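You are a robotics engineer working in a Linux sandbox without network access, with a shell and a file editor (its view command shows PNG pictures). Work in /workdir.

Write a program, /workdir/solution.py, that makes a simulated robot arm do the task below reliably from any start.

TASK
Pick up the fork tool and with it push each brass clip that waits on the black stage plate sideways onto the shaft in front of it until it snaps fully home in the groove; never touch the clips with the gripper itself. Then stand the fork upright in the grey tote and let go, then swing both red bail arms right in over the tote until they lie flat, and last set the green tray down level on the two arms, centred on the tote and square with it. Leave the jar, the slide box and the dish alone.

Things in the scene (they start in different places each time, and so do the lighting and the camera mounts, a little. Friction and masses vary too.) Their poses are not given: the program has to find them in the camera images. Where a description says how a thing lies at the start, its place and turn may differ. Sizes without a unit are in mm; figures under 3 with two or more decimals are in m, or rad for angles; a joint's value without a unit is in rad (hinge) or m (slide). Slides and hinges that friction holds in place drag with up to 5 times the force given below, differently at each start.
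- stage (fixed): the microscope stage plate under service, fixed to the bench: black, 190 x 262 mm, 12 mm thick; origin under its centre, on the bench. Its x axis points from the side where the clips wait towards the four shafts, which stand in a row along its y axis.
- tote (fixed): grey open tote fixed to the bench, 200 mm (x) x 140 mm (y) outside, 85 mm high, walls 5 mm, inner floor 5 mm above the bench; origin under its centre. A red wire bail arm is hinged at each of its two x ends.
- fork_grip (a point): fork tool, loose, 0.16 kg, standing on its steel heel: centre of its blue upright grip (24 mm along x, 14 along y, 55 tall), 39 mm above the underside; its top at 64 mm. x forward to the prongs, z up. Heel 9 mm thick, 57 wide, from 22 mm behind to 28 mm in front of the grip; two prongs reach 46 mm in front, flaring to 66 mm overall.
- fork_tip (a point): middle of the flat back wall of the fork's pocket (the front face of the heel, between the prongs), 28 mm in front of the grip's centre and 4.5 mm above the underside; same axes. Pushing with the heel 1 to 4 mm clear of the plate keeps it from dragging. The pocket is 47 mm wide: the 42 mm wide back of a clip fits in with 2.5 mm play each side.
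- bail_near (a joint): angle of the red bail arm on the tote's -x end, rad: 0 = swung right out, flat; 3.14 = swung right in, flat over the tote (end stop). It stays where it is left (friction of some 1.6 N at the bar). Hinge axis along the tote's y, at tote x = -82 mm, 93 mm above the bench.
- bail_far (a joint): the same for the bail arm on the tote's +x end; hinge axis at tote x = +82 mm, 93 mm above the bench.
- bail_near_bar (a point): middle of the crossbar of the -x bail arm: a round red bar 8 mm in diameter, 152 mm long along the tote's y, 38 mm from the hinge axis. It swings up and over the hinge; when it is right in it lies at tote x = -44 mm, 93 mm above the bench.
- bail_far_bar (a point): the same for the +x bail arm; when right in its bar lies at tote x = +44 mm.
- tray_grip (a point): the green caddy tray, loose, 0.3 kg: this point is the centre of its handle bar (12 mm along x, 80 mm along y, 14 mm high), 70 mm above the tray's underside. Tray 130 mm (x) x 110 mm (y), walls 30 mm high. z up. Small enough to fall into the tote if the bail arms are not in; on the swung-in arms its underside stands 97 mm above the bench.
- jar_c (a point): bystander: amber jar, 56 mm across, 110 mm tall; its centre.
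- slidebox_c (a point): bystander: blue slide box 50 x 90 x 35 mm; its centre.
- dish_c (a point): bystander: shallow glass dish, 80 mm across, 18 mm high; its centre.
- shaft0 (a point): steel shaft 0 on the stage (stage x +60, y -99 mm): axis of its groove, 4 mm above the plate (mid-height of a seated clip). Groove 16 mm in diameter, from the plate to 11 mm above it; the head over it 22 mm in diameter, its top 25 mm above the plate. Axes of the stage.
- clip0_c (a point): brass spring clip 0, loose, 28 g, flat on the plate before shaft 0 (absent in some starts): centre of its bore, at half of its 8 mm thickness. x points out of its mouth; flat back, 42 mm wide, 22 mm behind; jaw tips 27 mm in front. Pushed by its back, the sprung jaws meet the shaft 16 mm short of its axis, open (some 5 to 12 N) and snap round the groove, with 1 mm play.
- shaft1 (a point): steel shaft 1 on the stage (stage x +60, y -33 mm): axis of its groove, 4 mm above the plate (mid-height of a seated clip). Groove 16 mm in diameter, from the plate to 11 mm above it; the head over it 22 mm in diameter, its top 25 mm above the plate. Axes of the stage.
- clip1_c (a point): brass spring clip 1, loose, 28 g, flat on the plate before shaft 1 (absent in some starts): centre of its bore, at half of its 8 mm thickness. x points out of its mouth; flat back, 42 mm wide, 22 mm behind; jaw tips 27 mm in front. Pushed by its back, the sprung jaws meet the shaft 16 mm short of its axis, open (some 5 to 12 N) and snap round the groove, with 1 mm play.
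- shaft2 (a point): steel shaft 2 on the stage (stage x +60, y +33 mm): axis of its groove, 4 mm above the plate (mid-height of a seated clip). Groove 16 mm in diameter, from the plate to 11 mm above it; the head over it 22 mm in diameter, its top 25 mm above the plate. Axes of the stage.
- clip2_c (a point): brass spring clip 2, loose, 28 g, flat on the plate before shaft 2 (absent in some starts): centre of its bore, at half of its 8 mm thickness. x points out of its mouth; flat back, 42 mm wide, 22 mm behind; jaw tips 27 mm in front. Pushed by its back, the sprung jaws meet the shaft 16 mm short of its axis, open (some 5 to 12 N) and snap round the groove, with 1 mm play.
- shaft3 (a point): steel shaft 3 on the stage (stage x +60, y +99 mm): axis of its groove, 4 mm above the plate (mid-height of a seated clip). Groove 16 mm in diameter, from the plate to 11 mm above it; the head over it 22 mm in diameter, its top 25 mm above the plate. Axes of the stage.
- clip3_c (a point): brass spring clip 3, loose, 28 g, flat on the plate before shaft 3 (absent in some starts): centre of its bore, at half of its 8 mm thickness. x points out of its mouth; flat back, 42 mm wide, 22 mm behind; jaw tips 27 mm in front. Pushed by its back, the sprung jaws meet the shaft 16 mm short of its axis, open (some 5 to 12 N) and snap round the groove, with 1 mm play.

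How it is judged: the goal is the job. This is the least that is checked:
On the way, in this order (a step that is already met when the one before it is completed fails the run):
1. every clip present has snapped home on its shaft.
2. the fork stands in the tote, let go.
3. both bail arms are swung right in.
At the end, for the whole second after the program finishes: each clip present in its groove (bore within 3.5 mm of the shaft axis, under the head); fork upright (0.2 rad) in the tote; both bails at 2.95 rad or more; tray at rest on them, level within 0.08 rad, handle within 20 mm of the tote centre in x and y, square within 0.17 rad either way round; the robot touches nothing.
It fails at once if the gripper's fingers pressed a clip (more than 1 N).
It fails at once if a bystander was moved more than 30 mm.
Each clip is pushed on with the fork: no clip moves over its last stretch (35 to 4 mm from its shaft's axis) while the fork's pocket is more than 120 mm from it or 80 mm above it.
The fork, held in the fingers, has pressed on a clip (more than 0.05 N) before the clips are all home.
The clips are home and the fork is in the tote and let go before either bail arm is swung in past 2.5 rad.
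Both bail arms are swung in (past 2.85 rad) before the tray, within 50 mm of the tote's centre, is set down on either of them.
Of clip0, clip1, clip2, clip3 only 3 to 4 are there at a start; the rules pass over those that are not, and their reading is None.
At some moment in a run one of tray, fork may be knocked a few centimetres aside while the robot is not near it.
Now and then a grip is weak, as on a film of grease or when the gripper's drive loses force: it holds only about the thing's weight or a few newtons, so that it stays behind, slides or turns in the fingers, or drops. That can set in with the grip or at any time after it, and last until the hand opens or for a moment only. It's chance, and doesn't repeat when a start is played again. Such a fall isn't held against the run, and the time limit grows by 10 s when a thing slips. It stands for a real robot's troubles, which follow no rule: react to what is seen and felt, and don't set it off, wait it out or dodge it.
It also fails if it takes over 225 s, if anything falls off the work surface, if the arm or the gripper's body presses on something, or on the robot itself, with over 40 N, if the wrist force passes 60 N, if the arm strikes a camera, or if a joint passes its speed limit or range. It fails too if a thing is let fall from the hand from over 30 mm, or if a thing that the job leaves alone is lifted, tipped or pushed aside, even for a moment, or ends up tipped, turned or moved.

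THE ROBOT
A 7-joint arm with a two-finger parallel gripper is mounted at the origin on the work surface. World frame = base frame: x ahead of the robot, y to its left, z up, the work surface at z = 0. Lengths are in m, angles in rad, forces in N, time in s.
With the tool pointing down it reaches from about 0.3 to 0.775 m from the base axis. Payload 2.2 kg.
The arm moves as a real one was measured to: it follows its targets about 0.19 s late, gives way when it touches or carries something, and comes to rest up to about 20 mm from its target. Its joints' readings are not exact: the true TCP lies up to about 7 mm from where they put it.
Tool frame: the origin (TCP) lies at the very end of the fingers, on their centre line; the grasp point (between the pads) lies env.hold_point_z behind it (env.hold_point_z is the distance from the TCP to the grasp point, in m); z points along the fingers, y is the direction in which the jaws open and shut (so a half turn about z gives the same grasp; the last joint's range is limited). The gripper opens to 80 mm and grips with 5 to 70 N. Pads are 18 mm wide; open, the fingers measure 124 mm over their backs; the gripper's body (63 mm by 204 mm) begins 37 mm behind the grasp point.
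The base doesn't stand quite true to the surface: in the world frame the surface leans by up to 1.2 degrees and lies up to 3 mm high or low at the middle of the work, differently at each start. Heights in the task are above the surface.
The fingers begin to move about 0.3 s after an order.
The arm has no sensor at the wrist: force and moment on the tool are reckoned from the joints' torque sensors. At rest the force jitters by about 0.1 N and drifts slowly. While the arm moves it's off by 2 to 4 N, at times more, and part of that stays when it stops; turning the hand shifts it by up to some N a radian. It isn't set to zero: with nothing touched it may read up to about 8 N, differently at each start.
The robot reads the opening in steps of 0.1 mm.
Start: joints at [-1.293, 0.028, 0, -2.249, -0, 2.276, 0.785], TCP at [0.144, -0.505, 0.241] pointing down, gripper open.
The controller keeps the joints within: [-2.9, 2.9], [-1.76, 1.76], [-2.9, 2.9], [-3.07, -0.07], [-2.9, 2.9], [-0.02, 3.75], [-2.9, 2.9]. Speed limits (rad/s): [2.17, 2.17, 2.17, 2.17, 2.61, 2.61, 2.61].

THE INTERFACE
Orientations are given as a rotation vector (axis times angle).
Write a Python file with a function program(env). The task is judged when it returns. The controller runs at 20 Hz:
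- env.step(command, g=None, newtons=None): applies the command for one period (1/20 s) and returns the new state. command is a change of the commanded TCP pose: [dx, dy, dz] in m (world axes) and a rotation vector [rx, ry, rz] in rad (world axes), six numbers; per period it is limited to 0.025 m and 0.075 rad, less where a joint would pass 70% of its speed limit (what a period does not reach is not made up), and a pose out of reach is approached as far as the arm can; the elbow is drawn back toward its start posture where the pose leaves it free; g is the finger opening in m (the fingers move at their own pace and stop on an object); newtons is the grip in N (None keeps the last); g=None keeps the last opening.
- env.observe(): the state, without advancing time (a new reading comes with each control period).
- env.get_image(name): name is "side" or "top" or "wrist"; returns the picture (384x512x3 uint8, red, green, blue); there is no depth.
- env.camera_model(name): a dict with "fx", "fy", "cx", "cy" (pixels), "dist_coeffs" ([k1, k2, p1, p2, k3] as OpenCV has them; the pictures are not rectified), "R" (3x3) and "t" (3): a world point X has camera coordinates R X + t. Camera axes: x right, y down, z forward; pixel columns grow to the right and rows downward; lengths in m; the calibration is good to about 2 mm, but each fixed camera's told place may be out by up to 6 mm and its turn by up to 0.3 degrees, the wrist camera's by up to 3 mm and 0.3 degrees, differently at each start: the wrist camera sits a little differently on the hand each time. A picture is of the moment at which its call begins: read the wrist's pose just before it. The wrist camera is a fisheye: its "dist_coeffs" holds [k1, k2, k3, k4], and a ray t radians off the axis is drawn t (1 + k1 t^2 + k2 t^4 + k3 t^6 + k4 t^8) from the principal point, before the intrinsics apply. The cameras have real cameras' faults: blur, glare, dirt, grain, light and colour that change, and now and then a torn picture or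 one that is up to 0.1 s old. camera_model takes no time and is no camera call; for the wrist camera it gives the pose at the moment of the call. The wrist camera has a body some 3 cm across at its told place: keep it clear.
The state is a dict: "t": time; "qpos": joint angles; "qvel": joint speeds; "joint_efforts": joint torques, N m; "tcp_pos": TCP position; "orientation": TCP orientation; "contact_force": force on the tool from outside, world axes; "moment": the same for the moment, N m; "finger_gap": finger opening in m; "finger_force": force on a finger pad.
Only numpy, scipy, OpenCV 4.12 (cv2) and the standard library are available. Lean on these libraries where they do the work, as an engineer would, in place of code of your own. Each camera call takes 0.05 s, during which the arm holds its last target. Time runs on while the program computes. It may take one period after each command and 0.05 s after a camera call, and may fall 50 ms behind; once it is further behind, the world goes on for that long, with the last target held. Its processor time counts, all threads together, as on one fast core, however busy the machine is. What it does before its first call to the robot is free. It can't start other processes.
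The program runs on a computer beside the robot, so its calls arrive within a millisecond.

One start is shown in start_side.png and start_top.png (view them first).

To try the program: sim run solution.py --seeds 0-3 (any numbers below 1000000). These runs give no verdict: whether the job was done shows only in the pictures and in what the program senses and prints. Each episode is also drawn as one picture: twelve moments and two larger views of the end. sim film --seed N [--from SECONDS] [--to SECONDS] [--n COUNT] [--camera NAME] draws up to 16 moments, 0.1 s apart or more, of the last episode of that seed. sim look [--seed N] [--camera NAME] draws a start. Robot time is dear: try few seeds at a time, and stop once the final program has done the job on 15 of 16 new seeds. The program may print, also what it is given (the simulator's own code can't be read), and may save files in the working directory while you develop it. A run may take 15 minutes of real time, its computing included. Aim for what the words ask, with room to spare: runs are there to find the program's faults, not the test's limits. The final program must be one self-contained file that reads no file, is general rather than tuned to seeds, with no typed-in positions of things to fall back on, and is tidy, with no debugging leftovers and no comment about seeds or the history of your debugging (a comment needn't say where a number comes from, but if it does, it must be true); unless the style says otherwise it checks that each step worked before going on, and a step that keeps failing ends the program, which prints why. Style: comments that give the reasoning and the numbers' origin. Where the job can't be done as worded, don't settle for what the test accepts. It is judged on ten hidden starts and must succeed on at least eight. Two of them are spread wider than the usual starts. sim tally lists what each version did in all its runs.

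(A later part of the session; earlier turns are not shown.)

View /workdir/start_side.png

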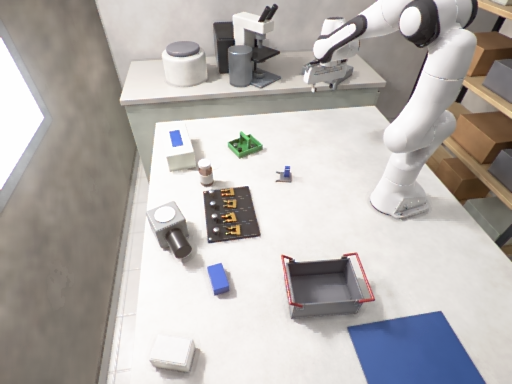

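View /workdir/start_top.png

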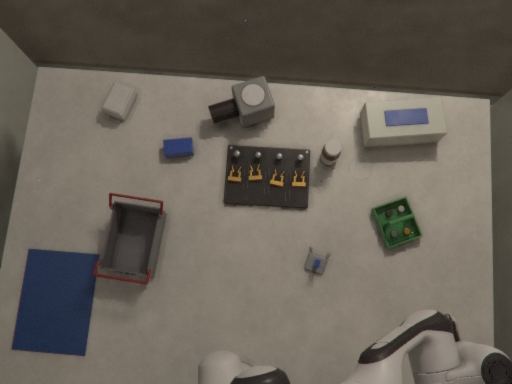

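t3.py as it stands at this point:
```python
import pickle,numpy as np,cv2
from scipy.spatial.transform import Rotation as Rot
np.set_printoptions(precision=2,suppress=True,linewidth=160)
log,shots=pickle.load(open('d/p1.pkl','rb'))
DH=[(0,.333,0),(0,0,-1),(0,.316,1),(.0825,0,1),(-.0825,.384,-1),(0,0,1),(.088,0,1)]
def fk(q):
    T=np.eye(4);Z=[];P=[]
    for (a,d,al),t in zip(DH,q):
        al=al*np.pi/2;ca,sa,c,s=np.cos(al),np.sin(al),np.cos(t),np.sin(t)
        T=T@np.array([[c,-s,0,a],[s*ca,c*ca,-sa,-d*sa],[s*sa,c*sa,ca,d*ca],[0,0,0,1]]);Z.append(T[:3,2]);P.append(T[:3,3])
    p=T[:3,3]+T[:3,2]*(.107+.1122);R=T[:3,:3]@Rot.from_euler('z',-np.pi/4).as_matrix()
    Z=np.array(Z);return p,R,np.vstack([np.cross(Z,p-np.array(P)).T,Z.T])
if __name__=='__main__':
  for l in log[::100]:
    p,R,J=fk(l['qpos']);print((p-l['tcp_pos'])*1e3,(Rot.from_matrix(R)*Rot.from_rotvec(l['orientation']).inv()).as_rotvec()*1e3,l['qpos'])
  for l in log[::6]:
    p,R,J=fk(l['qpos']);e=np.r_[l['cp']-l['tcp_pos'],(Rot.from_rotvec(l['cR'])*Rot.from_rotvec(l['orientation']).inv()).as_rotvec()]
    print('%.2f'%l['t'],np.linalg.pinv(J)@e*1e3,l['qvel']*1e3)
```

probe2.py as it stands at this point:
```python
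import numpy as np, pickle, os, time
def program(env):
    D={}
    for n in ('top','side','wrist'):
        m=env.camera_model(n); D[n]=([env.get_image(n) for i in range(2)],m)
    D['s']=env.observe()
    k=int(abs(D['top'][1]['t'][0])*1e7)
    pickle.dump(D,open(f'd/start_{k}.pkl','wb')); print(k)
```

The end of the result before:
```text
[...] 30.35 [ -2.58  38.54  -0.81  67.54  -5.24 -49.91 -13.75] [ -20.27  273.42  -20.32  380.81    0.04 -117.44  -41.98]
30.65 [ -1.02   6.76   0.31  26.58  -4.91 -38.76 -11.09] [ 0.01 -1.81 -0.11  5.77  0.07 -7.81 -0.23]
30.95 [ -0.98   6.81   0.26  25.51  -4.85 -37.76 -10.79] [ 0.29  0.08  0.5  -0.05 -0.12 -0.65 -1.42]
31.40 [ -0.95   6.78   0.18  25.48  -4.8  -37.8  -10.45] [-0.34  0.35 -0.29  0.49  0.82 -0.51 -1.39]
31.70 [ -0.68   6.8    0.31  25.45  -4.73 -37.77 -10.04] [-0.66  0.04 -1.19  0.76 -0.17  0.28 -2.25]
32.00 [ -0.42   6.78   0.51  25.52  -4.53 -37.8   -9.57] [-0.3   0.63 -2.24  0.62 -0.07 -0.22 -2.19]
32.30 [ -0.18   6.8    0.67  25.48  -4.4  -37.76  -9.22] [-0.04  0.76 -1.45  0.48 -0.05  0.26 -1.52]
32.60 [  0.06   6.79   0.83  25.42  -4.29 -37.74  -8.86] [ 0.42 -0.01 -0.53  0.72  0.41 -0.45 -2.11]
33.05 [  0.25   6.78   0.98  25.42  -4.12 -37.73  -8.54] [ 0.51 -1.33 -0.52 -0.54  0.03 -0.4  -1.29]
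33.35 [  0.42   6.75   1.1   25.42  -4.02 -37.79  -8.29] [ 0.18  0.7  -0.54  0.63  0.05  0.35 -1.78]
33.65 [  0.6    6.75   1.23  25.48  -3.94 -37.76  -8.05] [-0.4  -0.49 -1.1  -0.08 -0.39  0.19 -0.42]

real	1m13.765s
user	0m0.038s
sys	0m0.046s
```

```bash
cd /workdir; cat > t4.py <<'E'
from t3 import *
from scipy.optimize import least_squares
t=np.array([l['t'] for l in log]);q=np.array([l['qpos'] for l in log]);v=np.array([l['qvel'] for l in log])
cp=np.array([l['cp'] for l in log]);Js=[fk(x)[2] for x in q]
# commanded joints through IK from the actual posture
qc=[]
for l in log:
    x=l['qpos'].copy()
    for i in range(4):
        p,R,J=fk(x);x+=np.linalg.pinv(J)@np.r_[l['cp']-p,(Rot.from_rotvec(l['cR'])*Rot.from_matrix(R).inv()).as_rotvec()]
    qc.append(x)
qc=np.array(qc);Js=np.array(Js)
Kq=np.diag([40,30,50,25,35,25,10.]);Kx=np.diag([400,400,400,15,15,15.])
for i in range(225,470,6):
    K=Kq+Js[i].T@Kx@Js[i];print('%.2f'%t[i],K@(qc[i-1]-q[i]),np.round(v[i]*1e3))
a=np.gradient(v,t,axis=0)
for T in (0,.025,.05,.075,.1,.15):
  e=np.stack([np.interp(t-T,t,qc[:,j]) for j in range(7)],1)-q
  out=[]
  for j in (1,3,5):
    mv=abs(v[:,j])>.008
    Jt=Js[:,:3];Jr=Js[:,3:]
    f=lambda J,x:np.einsum('nij,nik,nk->nj',J,J,x)[:,j]
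    A=np.c_[e[:,j]*1,f(Jr,e),v[:,j],f(Jt,v),f(Jr,v),a[:,j],f(Jt,a),np.sign(v[:,j]),np.ones(len(t))][mv];b=-400*f(Jt,e)[mv]
    c=np.linalg.lstsq(A,b,rcond=None)[0];print(T,j,c,np.std(A@c-b))
E
python3 t4.py
python3 - <<'E'
import pickle,numpy as np,cv2
ids=open('/workdir/d/ids.txt').read().split()
import os;os.chdir('/workdir')
ims=[pickle.load(open(f'd/start_{k}.pkl','rb'))['top'][0][0][60:330,70:470,::-1] for k in ids]
cv2.imwrite('m.png',cv2.resize(np.vstack([np.hstack(ims[i:i+4]) for i in range(0,16,4)]),None,fx=1.25,fy=1.25,interpolation=cv2.INTER_CUBIC))
E
```

View /workdir/m.png

```text
12.20 [ 0.56 -0.65  0.26  1.69  0.38  0.06  0.5 ] [ 18.  -0. -13.  16.  11.   1.  -0.]
12.50 [ 0.56 -0.07  0.28  1.63  0.37 -0.16  0.47] [ 15.   0. -11.  16.   9.   0.  -0.]
12.80 [ 0.56  0.24  0.29  1.58  0.36 -0.37  0.44] [ 14.  20. -10.  32.   9.  -1.  -0.]
13.10 [ 0.54  0.25  0.29  1.39  0.36 -0.59  0.42] [13. 22. -9. 33.  8.  0. -0.]
13.40 [ 0.49  0.19  0.27  1.08  0.35 -0.69  0.39] [ 9.  2. -8.  1.  6.  1.  0.]
13.70 [ 0.43  0.26  0.26  0.62  0.33 -0.76  0.35] [ 6.  1. -7.  0.  5. -1. -0.]
14.00 [ 0.39  0.39  0.27 -0.26  0.32 -0.89  0.31] [ 4. -0. -7.  1.  5. -0. -0.]
14.30 [ 0.39  0.51  0.32 -1.13  0.3  -1.01  0.27] [ 4. -0. -6. -2.  5. -0. -0.]
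14.60 [ 0.35  0.11  0.33 -1.32  0.28 -0.88  0.24] [  3.   0.  -5. -18.   3.   1.  -1.]
14.90 [ 0.34 -0.53  0.37 -1.22  0.27 -0.64  0.2 ] [  2.  -0.  -5. -17.   3.   0.   0.]
15.20 [ 0.38 -1.11  0.45 -0.83  0.25 -0.39  0.18] [ 3.  1. -4. -6.  3. -1.  0.]
15.50 [ 0.37 -1.16  0.46 -0.76  0.24 -0.37  0.16] [ 4. -1. -3. -0.  3. -1.  0.]
15.80 [ 0.8  -1.18  0.84 -0.84  0.25 -0.37  0.22] [17. -0. -1. -2.  5. -1.  0.]
16.10 [ 0.71 -1.27  0.63 -0.83  0.3  -0.33  0.32] [20.  0. -1. -2.  5.  0.  0.]
16.40 [ 0.77 -1.35  0.56 -0.82  0.35 -0.3   0.42] [17.  0. -1. -2.  4.  0. -0.]
16.70 [ 0.82 -1.43  0.51 -0.82  0.4  -0.27  0.52] [18. -1. -1. -2.  5. -1.  0.]
17.00 [ 0.86 -1.52  0.43 -0.81  0.45 -0.24  0.61] [17.  0. -1. -2.  4.  1.  0.]
17.30 [ 0.47 -1.59 -0.   -0.73  0.48 -0.21  0.64] [ 4.  0. -3. -1.  1. -0. -1.]
17.60 [ 0.42 -1.6  -0.02 -0.71  0.47 -0.2   0.62] [ 1.  0. -3.  0.  1. -0.  0.]
17.90 [ 0.03 -1.62 -0.22 -0.59  0.46 -0.19  0.52] [  0.   0. -14.   0.   1.   1.   0.]
18.20 [-0.16 -1.66 -0.17 -0.45  0.47 -0.16  0.4 ] [ -0.  -0. -13.  -0.   1.  -1.  -0.]
18.50 [-0.39 -1.68 -0.18 -0.32  0.47 -0.15  0.28] [  0.   0. -13.  -0.   1.   2.  -1.]
18.80 [-0.65 -1.71 -0.21 -0.17  0.48 -0.12  0.17] [ -0.   0. -12.   0.   1.   1.  -1.]
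19.10 [-0.73 -1.72 -0.08 -0.06  0.5  -0.11  0.06] [  0.  -1. -11.   0.   1.   1.  -0.]
19.40 [-0.55 -1.72  0.13 -0.06  0.51 -0.11  0.05] [ 0.  0.  0.  1.  0. -0. -0.]
19.70 [-0.54 -2.15  0.13  0.11  0.51 -0.13  0.05] [ 0. -3. -1.  0. -0. -1.  0.]
20.00 [-0.56 -2.32  0.11 -0.02  0.51 -0.37  0.05] [  1. -19.  -0.  -0.  -1.   1.   0.]
20.30 [-0.56 -2.12  0.11 -0.43  0.51 -0.72  0.04] [  0. -16.  -1.   0.   1.   0.   0.]
20.60 [-0.55 -2.06  0.12 -0.73  0.52 -1.03  0.04] [  0. -16.   0.  -0.  -0.  -0.   0.]
20.90 [-0.56 -1.96  0.11 -1.04  0.52 -1.35  0.04] [  0. -17.  -0.  -2.  -0.  -0.  -0.]
21.20 [-0.55 -1.58  0.12 -1.28  0.53 -1.45  0.04] [ -1. -15.  -1.  -5.  -0.  -8.  -0.]
21.50 [-0.54 -1.48  0.13 -1.26  0.53 -1.44  0.03] [-0.  0.  0. -2.  1. -0. -0.]
21.80 [-0.56 -0.89  0.11 -1.39  0.52 -1.33  0.04] [ 0.  0.  0. -8. -0. -0. -0.]
22.10 [-0.53 -0.4   0.12 -1.26  0.52 -1.1   0.04] [-0.  0.  0. -9. -0.  0.  1.]
22.40 [-0.53  0.1   0.11 -1.16  0.51 -0.87  0.03] [-0.  0.  0. -8. -0. -1. -0.]
22.70 [-0.53  0.6   0.11 -1.04  0.5  -0.65  0.04] [ 0. -1. -0. -9.  0. -1. -0.]
23.00 [-0.53  0.88  0.1  -0.88  0.5  -0.4   0.04] [-0. 16.  1.  1.  0.  1.  0.]
23.30 [-0.52  0.27  0.11 -0.4   0.5  -0.18  0.04] [ 1.  3.  0.  1.  0. -1.  1.]
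23.60 [-0.43  0.08  0.2  -0.44  0.5  -0.2   0.04] [ 0. -0. -0. -0. -1.  1. -0.]
23.90 [ 2.99 -7.05  3.41 -2.24  0.65 -1.31  0.31] [  34. -195.    6. -176.   -0.   -1.    0.]
24.20 [  4.58 -11.74   4.62  -3.56   1.06  -3.03   0.77] [ 144. -741.   58. -453.    0. -302.  185.]
0 1 [-25.39  22.68   5.65 -62.41  -8.07   0.01  -7.3   -0.     0.2 ] 0.4563244991195334
0 3 [ 11.92   7.34  -5.62 -49.19  -4.53  -0.3   -6.64  -0.93  -0.28] 0.33253660779505706
0 5 [ 32.96  24.16  -5.6  -78.22  -0.01  -0.33  -6.65  -1.22   0.31] 0.17746041236631904
0.025 1 [ -2.35  20.03   0.34 -52.32  -6.06  -0.61  -5.83  -0.41   0.41] 0.3432732823767587
0.025 3 [ 17.59   5.14  -6.63 -40.78  -3.68  -0.29  -5.48  -0.99  -0.27] 0.22163881228213594
0.025 5 [ 37.42  22.79  -5.45 -68.64  -0.16  -0.3   -5.52  -1.31   0.35] 0.1516616202071481
0.05 1 [ 25.68  15.51  -5.08 -42.65  -3.85  -1.11  -4.51  -0.84   0.65] 0.20797174802655202
0.05 3 [ 18.54   0.33  -6.36 -34.23  -1.91  -0.16  -4.4   -0.98  -0.27] 0.15216366456173328
0.05 5 [ 41.13  22.44  -5.06 -58.99  -0.54  -0.24  -4.32  -1.38   0.39] 0.12886622858934096
0.075 1 [ 31.09  10.24  -5.61 -35.24  -3.24  -1.05  -3.42  -0.85   0.69] 0.18297326844063627
0.075 3 [ 10.22  -7.45  -4.22 -29.63  -0.37   0.07  -3.71  -0.85  -0.25] 0.16016144660910672
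0.075 5 [ 42.44  17.95  -4.4  -51.02  -0.45  -0.15  -3.21  -1.34   0.39] 0.11913947344462979
0.1 1 [ 14.52   5.33  -2.68 -30.58  -3.06  -0.72  -2.35  -0.51   0.53] 0.2919274402627526
0.1 3 [ -5.44 -18.21  -1.2  -27.48   1.23   0.32  -3.14  -0.61  -0.23] 0.19631186447377869
0.1 5 [ 41.81  12.51  -3.61 -44.05  -0.15  -0.05  -2.05  -1.24   0.37] 0.11709619567689335
0.15 1 [-11.27   0.9    0.36 -16.32  -3.4   -0.45  -0.65  -0.06   0.28] 0.4222224635968147
0.15 3 [-29.54 -33.03   1.74 -18.23   0.89   0.47  -2.23  -0.26  -0.21] 0.24061423877878996
0.15 5 [ 38.91  -5.73  -2.16 -32.24   1.08   0.07  -0.38  -0.89   0.29] 0.1315158645597107
```

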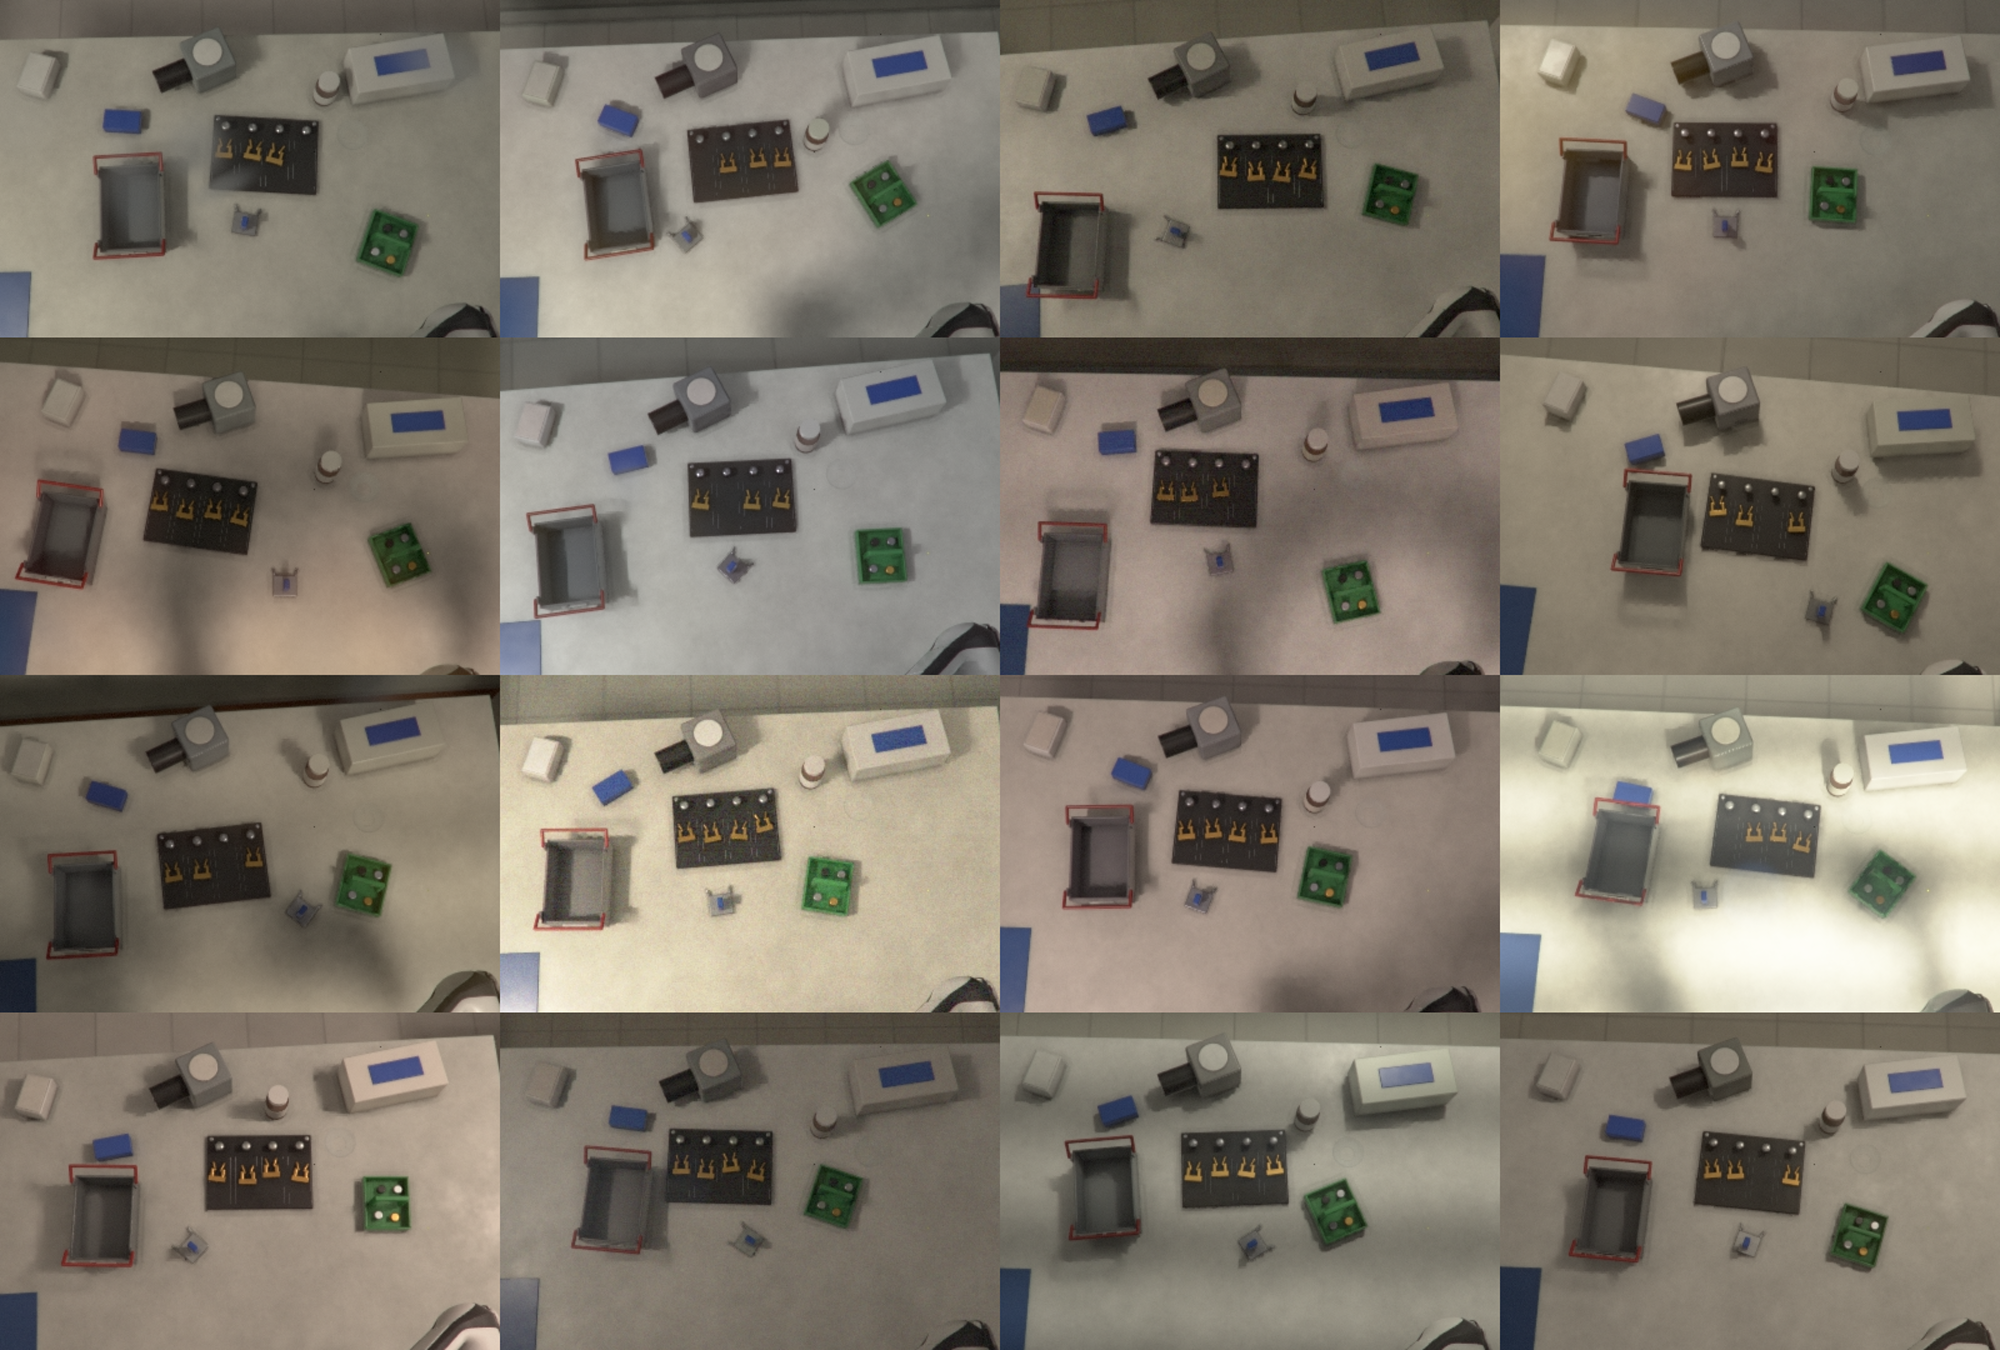

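```bash
cd /workdir; cat > part_arm.py <<'E'
import numpy as np
import cv2
from scipy.ndimage import map_coordinates
from scipy.optimize import least_squares
from scipy.spatial.transform import Rotation

MM = 1e-3
DT = 0.05


class Failure(Exception):
    """A step that cannot be made to work; the program ends and prints the reason."""


class Slip(Exception):
    """The thing in the hand has moved in the fingers or has left them."""


# ---------------------------------------------------------------- poses (4x4 matrices)

def pose(x=0.0, y=0.0, z=0.0, yaw=0.0, pitch=0.0, roll=0.0):
    T = np.eye(4)
    T[:3, :3] = Rotation.from_euler("ZYX", [yaw, pitch, roll]).as_matrix()
    T[:3, 3] = x, y, z
    return T


def apply(T, points):
    return np.asarray(points) @ T[:3, :3].T + T[:3, 3]


def yaw_of(T):
    return np.arctan2(T[1, 0], T[0, 0])


def wrap(angle):
    return (angle + np.pi) % (2 * np.pi) - np.pi


def difference(A, B):
    """Shift and rotation vector, in world axes, that take pose B to pose A."""
    return np.r_[A[:3, 3] - B[:3, 3], Rotation.from_matrix(A[:3, :3] @ B[:3, :3].T).as_rotvec()]


def shifted(T, d):
    """Pose T after a shift (3 numbers) or a shift and a turn (6), in world axes."""
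    T = T.copy()
    T[:3, 3] += d[:3]
    if len(d) == 6:
        T[:3, :3] = Rotation.from_rotvec(d[3:]).as_matrix() @ T[:3, :3]
    return T


def hand(x=0.0, y=0.0, z=0.0, yaw=0.0):
    """Pose of the tool pointing down; yaw is the heading of its x axis, the camera's side."""
    return pose(x, y, z, yaw, roll=np.pi)


inv = np.linalg.inv


# ---------------------------------------------------------------- the arm

class Arm:
    """Makes the measured TCP follow a reference pose.

    Logged moves fit a spring to the commanded pose (joint springs plus a Cartesian one) with dry
    friction in each joint, which alone leaves the TCP some 5 mm and 0.03 rad short. So the command
    is the reference plus a PI term plus the spring stretch that overcomes most of the friction.
    """

    # Franka Panda's modified DH table (a, d, alpha); it reproduces the TCP that the robot reports.
    DH = [(0, .333, 0), (0, 0, -1), (0, .316, 1), (.0825, 0, 1), (-.0825, .384, -1), (0, 0, 1), (.088, 0, 1)]
    K_JOINT = np.diag([40., 30, 50, 25, 35, 25, 10])
    K_TOOL = np.diag([400., 400, 400, 15, 15, 15])
    # About three quarters of the friction seen in the logs: more than all of it would make the arm hunt.
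    FRICTION = np.array([.45, .65, .3, .75, .25, .95, .35])
    KP, KI = 0.6, 2.5
    LAG = 0.19
    WINDUP = np.array([.03, .03, .03, .1, .1, .1])

    def __init__(self, env):
        self.env = env
        self.state = env.observe()
        self.ref = self.tcp
        self.command = self.tcp
        self.integral = np.zeros(6)
        self.forces = [self.state["contact_force"]]
        self.opening, self.newtons = None, None
        self.watch = None           # called every period while something is carried

    @property
    def tcp(self):
        T = np.eye(4)
        T[:3, :3] = Rotation.from_rotvec(self.state["orientation"]).as_matrix()
        T[:3, 3] = self.state["tcp_pos"]
        return T

    @property
    def gap(self):
        return self.state["finger_gap"]

    def force(self, periods=2):
        return np.mean(self.forces[-periods:], axis=0)

    def jacobian(self):
        T, axes, origins = np.eye(4), [], []
        for (a, d, quarter), q in zip(self.DH, self.state["qpos"]):
            ca, sa, c, s = 1 - abs(quarter), quarter, np.cos(q), np.sin(q)
            T = T @ [[c, -s, 0, a], [s * ca, c * ca, -sa, -d * sa], [s * sa, c * sa, ca, d * ca], [0, 0, 0, 1]]
            axes.append(T[:3, 2])
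            origins.append(T[:3, 3])
        axes = np.array(axes)
        return np.vstack([np.cross(axes, self.state["tcp_pos"] - np.array(origins)).T, axes.T])

    def step(self, ref=None, lead=np.zeros(6), soft=False):
        """One period. lead is the reference's coming velocity. soft holds the integral still, so that
        no force builds up against something that guides the hand."""
        if ref is not None:
            self.ref = ref
        error = difference(self.ref, self.tcp)
        if not soft:
            # Errors in fast moves are lag, not offsets: cap what the integral takes in.
            cap = np.array([3 * MM] * 3 + [.02] * 3)
            self.integral = np.clip(self.integral + self.KI * DT * np.clip(error, -cap, cap), -self.WINDUP, self.WINDUP)
        J = self.jacobian()
        wanted = np.linalg.pinv(J) @ (lead + 4.0 * error)
        torque = self.FRICTION * np.tanh(wanted / .012)
        stretch = J @ np.linalg.solve(self.K_JOINT + J.T @ self.K_TOOL @ J, torque)
        goal = shifted(self.ref, self.LAG * lead + self.KP * error + self.integral + stretch)
        d = difference(goal, self.command)
        d /= max(1.0, np.linalg.norm(d[:3]) / .024, np.linalg.norm(d[3:]) / .07)
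        self.command = shifted(self.command, d)
        self.state = self.env.step(d, self.opening, self.newtons)
        self.forces = self.forces[-19:] + [self.state["contact_force"]]
        if self.watch:
            self.watch()

    def follow(self, poses, stop=None, soft=False):
        """Tracks one pose per period; returns True if stop() ended the move early."""
        poses = [self.ref] + list(poses)
        for i in range(len(poses) - 1):
            # The velocity is taken two periods ahead, which covers the arm's dead time and inertia.
            j = min(i + 2, len(poses) - 1)
            lead = difference(poses[j], poses[j - 1]) / DT if i + 2 < len(poses) else np.zeros(6)
            self.step(poses[i], lead, soft)
            if stop and stop():
                return True
        self.ref = poses[-1]
        return False

    def move(self, goal, speed=.3, stop=None, soft=False):
        """Straight move with a trapezoidal speed profile. The hand turns the way that does not wind
        up the last joint: its yaw stays between -2.2 and 4.1 rad from the arm's own heading."""
        start = self.ref
        turn = unwound(goal) - unwound(start)
        rest = difference(pose(yaw=-turn) @ goal, start)[3:]
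        shift = goal[:3, 3] - start[:3, 3]
        cruise = max(np.linalg.norm(shift) / speed, abs(turn) / .9, np.linalg.norm(rest) / .5, DT)
        ramp = min(.2 + speed, max(cruise, .25))
        rate = np.convolve(np.ones(int(np.ceil(cruise / DT))), np.ones(int(np.ceil(ramp / DT))))
        path = [shifted(shifted(start, np.r_[0, 0, 0, rest * s]), np.r_[shift * s, 0, 0, turn * s])
                for s in np.cumsum(rate) / rate.sum()]
        return self.follow(path, stop, soft)

    def settle(self, tolerance=1 * MM, seconds=1.5):
        """Holds the reference until the hand is on it and still."""
        good = 0
        for _ in range(int(seconds / DT)):
            before = self.tcp
            self.step()
            error, moved = difference(self.ref, self.tcp), difference(self.tcp, before)
            # Turns count by what they do 60 mm from the TCP, about where the fork's heel is.
            on = max(np.linalg.norm(error[:3]), .06 * np.linalg.norm(error[3:])) < tolerance
            still = max(np.linalg.norm(moved[:3]), .15 * np.linalg.norm(moved[3:])) < .25 * MM
            good = good + 1 if on and still else 0
            if good == 2:
                break

    def wait(self, seconds, soft=True):
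        for _ in range(round(seconds / DT)):
            self.step(soft=soft)

    def fingers(self, opening, newtons=None, wait=True):
        self.opening, self.newtons = opening, newtons
        if wait:
            self.wait(.45)
            for _ in range(30):
                gap = self.gap
                self.wait(2 * DT)
                if abs(self.gap - gap) < .25 * MM:
                    break


def unwound(T):
    """Yaw of a tool pose, on the branch that the last joint's range allows (it is 0.785 rad
    from the arm's heading with that joint at zero)."""
    middle = np.arctan2(T[1, 3], T[0, 3]) + np.pi / 4
    return middle + wrap(yaw_of(T) - middle)
E
cat > mock.py <<'E'
from part_arm import *
from t3 import fk
class Mock:
    def __init__(s,fs=1.,seed=0):
        s.rng=np.random.default_rng(seed);s.q=np.array([-1.293,.028,0,-2.249,0,2.276,.785]);s.q0=s.q.copy();s.v=np.zeros(7);s.qc=s.q.copy();s.hist=[s.q.copy()]*4;s.t=0
        s.f=np.array([.6,.85,.35,1,.35,1.35,.5])*fs*s.rng.uniform(.8,1.2,7);s.b=np.array([0,.65,0,-.27,.2,.39,0]);p,R,J=fk(s.q);s.p,s.R=p,R
    def observe(s):
        p,R,J=fk(s.q);return dict(t=s.t,qpos=s.q.copy(),tcp_pos=p,orientation=Rotation.from_matrix(R).as_rotvec(),contact_force=np.zeros(3),finger_gap=.08)
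    def step(s,d,g=None,n=None):
        s.p=s.p+d[:3];s.R=Rotation.from_rotvec(d[3:]).as_matrix()@s.R
        for i in range(2):
            p,R,J=fk(s.qc);P=np.linalg.pinv(J);s.qc=s.qc+P@np.r_[s.p-p,Rotation.from_matrix(s.R@R.T).as_rotvec()]+.02*(np.eye(7)-P@J)@(s.q0-s.qc)
        s.hist.append(s.qc.copy());p,R,J=fk(s.q)
        K=Arm.K_JOINT+J.T@Arm.K_TOOL@J;D=np.diag([4,6,5,5,3,4,1.5])+J.T@np.diag([40,40,40,2,2,2])@J;M=J[:3].T@J[:3]*4+np.diag([.5,.7,.4,.2,.15,.15,.1])
        h=.005;A=M+h*D
        for k in range(10):
            qc=s.hist[-2] if k<8 else s.hist[-1]
            b=M@s.v+h*(K@(qc-s.q)+s.b);v=s.v.copy()
            for it in range(12):
                for j in range(7):
                    r=b[j]-A[j]@v+A[j,j]*v[j];v[j]=np.sign(r)*max(abs(r)-h*s.f[j],0)/A[j,j]
            s.v=v;s.q=s.q+h*v
        s.t+=.05;return s.observe()
def trial(fs,verbose=False):
    e=Mock(fs);a=Arm(e);out=[]
    E=[];a.watch=lambda:E.append(difference(a.ref,a.tcp))
    for g,sp in [(hand(.45,-.2,.15,0),.3),(hand(.55,-.1,.07,1.57),.3),(hand(.55,-.1,.05,1.57),.02),(hand(.55,-.1,.053,1.57),.02),(hand(.575,-.1,.053,1.57),.025),(hand(.595,-.093,.053,1.57),.02),(hand(.63,-.093,.053,1.57),.02),(hand(.58,-.093,.053,1.57),.08)]:
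        E.clear();a.move(g,sp);m=np.abs(np.array(E)).max(0);t=e.t;a.settle();out.append(np.r_[m*1e3,e.t-t,E[-1]*1e3])
    E.clear();a.wait(3,False);print('hunt',np.ptp(E,axis=0)*1e3)
    return np.array(out)
if __name__=='__main__':
  np.set_printoptions(precision=1,suppress=True,linewidth=160)
  for fs in (.7,1,1.4): print(trial(fs))
E
time python3 mock.py
```

```text
hunt [0.4 0.3 0.3 0.8 0.6 1.1]
[[14.4 13.9  5.1  6.   2.3 44.8  0.8  0.7  0.6 -0.2  0.3  1.2 -0.5]
 [ 2.8  3.6  2.6  6.1  4.8 45.6  0.4  0.1  0.7 -0.2 -1.9  1.1 -2.2]
 [ 0.7  0.5  1.4  1.9  4.6  2.2  0.1  0.4 -0.1  0.2 -0.7 -1.9 -0.9]
 [ 1.1  0.2  1.2  1.2  4.8  0.9  0.3 -0.5  0.5 -0.4 -0.2  3.1  0.5]
 [ 1.8  0.4  0.4  0.6  3.   2.1  0.1 -0.3 -0.1  0.3 -0.3  0.5  2. ]
 [ 1.2  0.8  0.4  1.6  0.9  2.   0.1 -0.2  0.   0.1 -0.1  0.9  0.8]
 [ 1.3  0.4  0.2  1.1  0.9  1.1  0.1 -0.3 -0.   0.2 -0.6  0.7  0.6]
 [ 4.9  0.8  0.7  2.2  6.9  3.4  0.3 -0.5  0.1 -0.3 -1.4  1.3 -1.1]]
hunt [0.5 0.3 0.4 1.1 1.4 2.1]
[[14.5 13.9  5.   9.7  3.8 44.   0.9 -0.4  0.7  0.4 -0.8  1.6 -0.2]
 [ 3.   4.   3.   7.3 12.2 46.1  0.8 -0.5  0.6  0.5 -3.1  2.1 -2.2]
 [ 1.6  0.5  0.5  4.4 10.2  7.3  0.1  0.5 -0.1  0.1  0.7 -4.4 -1.7]
 [ 1.2  0.6  0.3  1.4  4.2  1.9  0.4 -0.9 -0.1  0.1 -0.6  1.2 -1.1]
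 [ 1.8  0.5  0.5  1.8 10.3  4.3  0.1 -0.5 -0.1  0.2 -0.1  2.5  4.4]
 [ 1.2  0.8  0.3  1.6  2.4  4.5  0.1 -0.2 -0.   0.1  0.1  1.   1.5]
 [ 1.3  0.4  0.2  1.5  1.   1.6  0.1 -0.3  0.   0.1 -0.8  0.7  1.2]
 [ 4.3  1.2  1.3  2.8 18.4  6.2  0.8  0.7 -0.3 -0.6  0.9 -1.9 -2.9]]
hunt [0.2 0.6 0.7 1.3 5.  4.3]
[[14.7 13.8  4.8 17.7  7.2 42.9  1.  -0.2  0.4  0.7 -0.6  0.9  0.1]
 [ 2.9  3.8  3.2  9.9 17.5 46.1  1.2  0.   0.5  0.8 -1.4  2.3 -4.1]
 [ 2.   0.7  1.9  6.2 16.4  9.7  0.6 -0.  -0.2 -0.8  3.  -5.8 -3. ]
 [ 1.   0.3  0.8  2.9  5.4  2.9  1.5 -0.9  0.3  0.5 -0.1 -1.4 -0.4]
 [ 1.9  1.3  1.8  6.9 20.1  2.6  0.3  0.1  0.   0.8 -1.1  6.8  3. ]
 [ 1.4  0.9  0.8  1.4  6.3  3.2  0.1 -0.2 -0.   0.2  0.4  1.4  3. ]
 [ 1.3  0.4  0.2  2.3  1.3  6.1  0.1 -0.3  0.   0.2 -0.1  0.7  2.1]
 [ 4.   1.5  2.8  6.1 31.1  8.1  0.5 -0.  -0.1 -0.9  1.1 -6.4 -5.4]]

real	0m7.893s
user	0m7.235s
sys	0m0.977s
```

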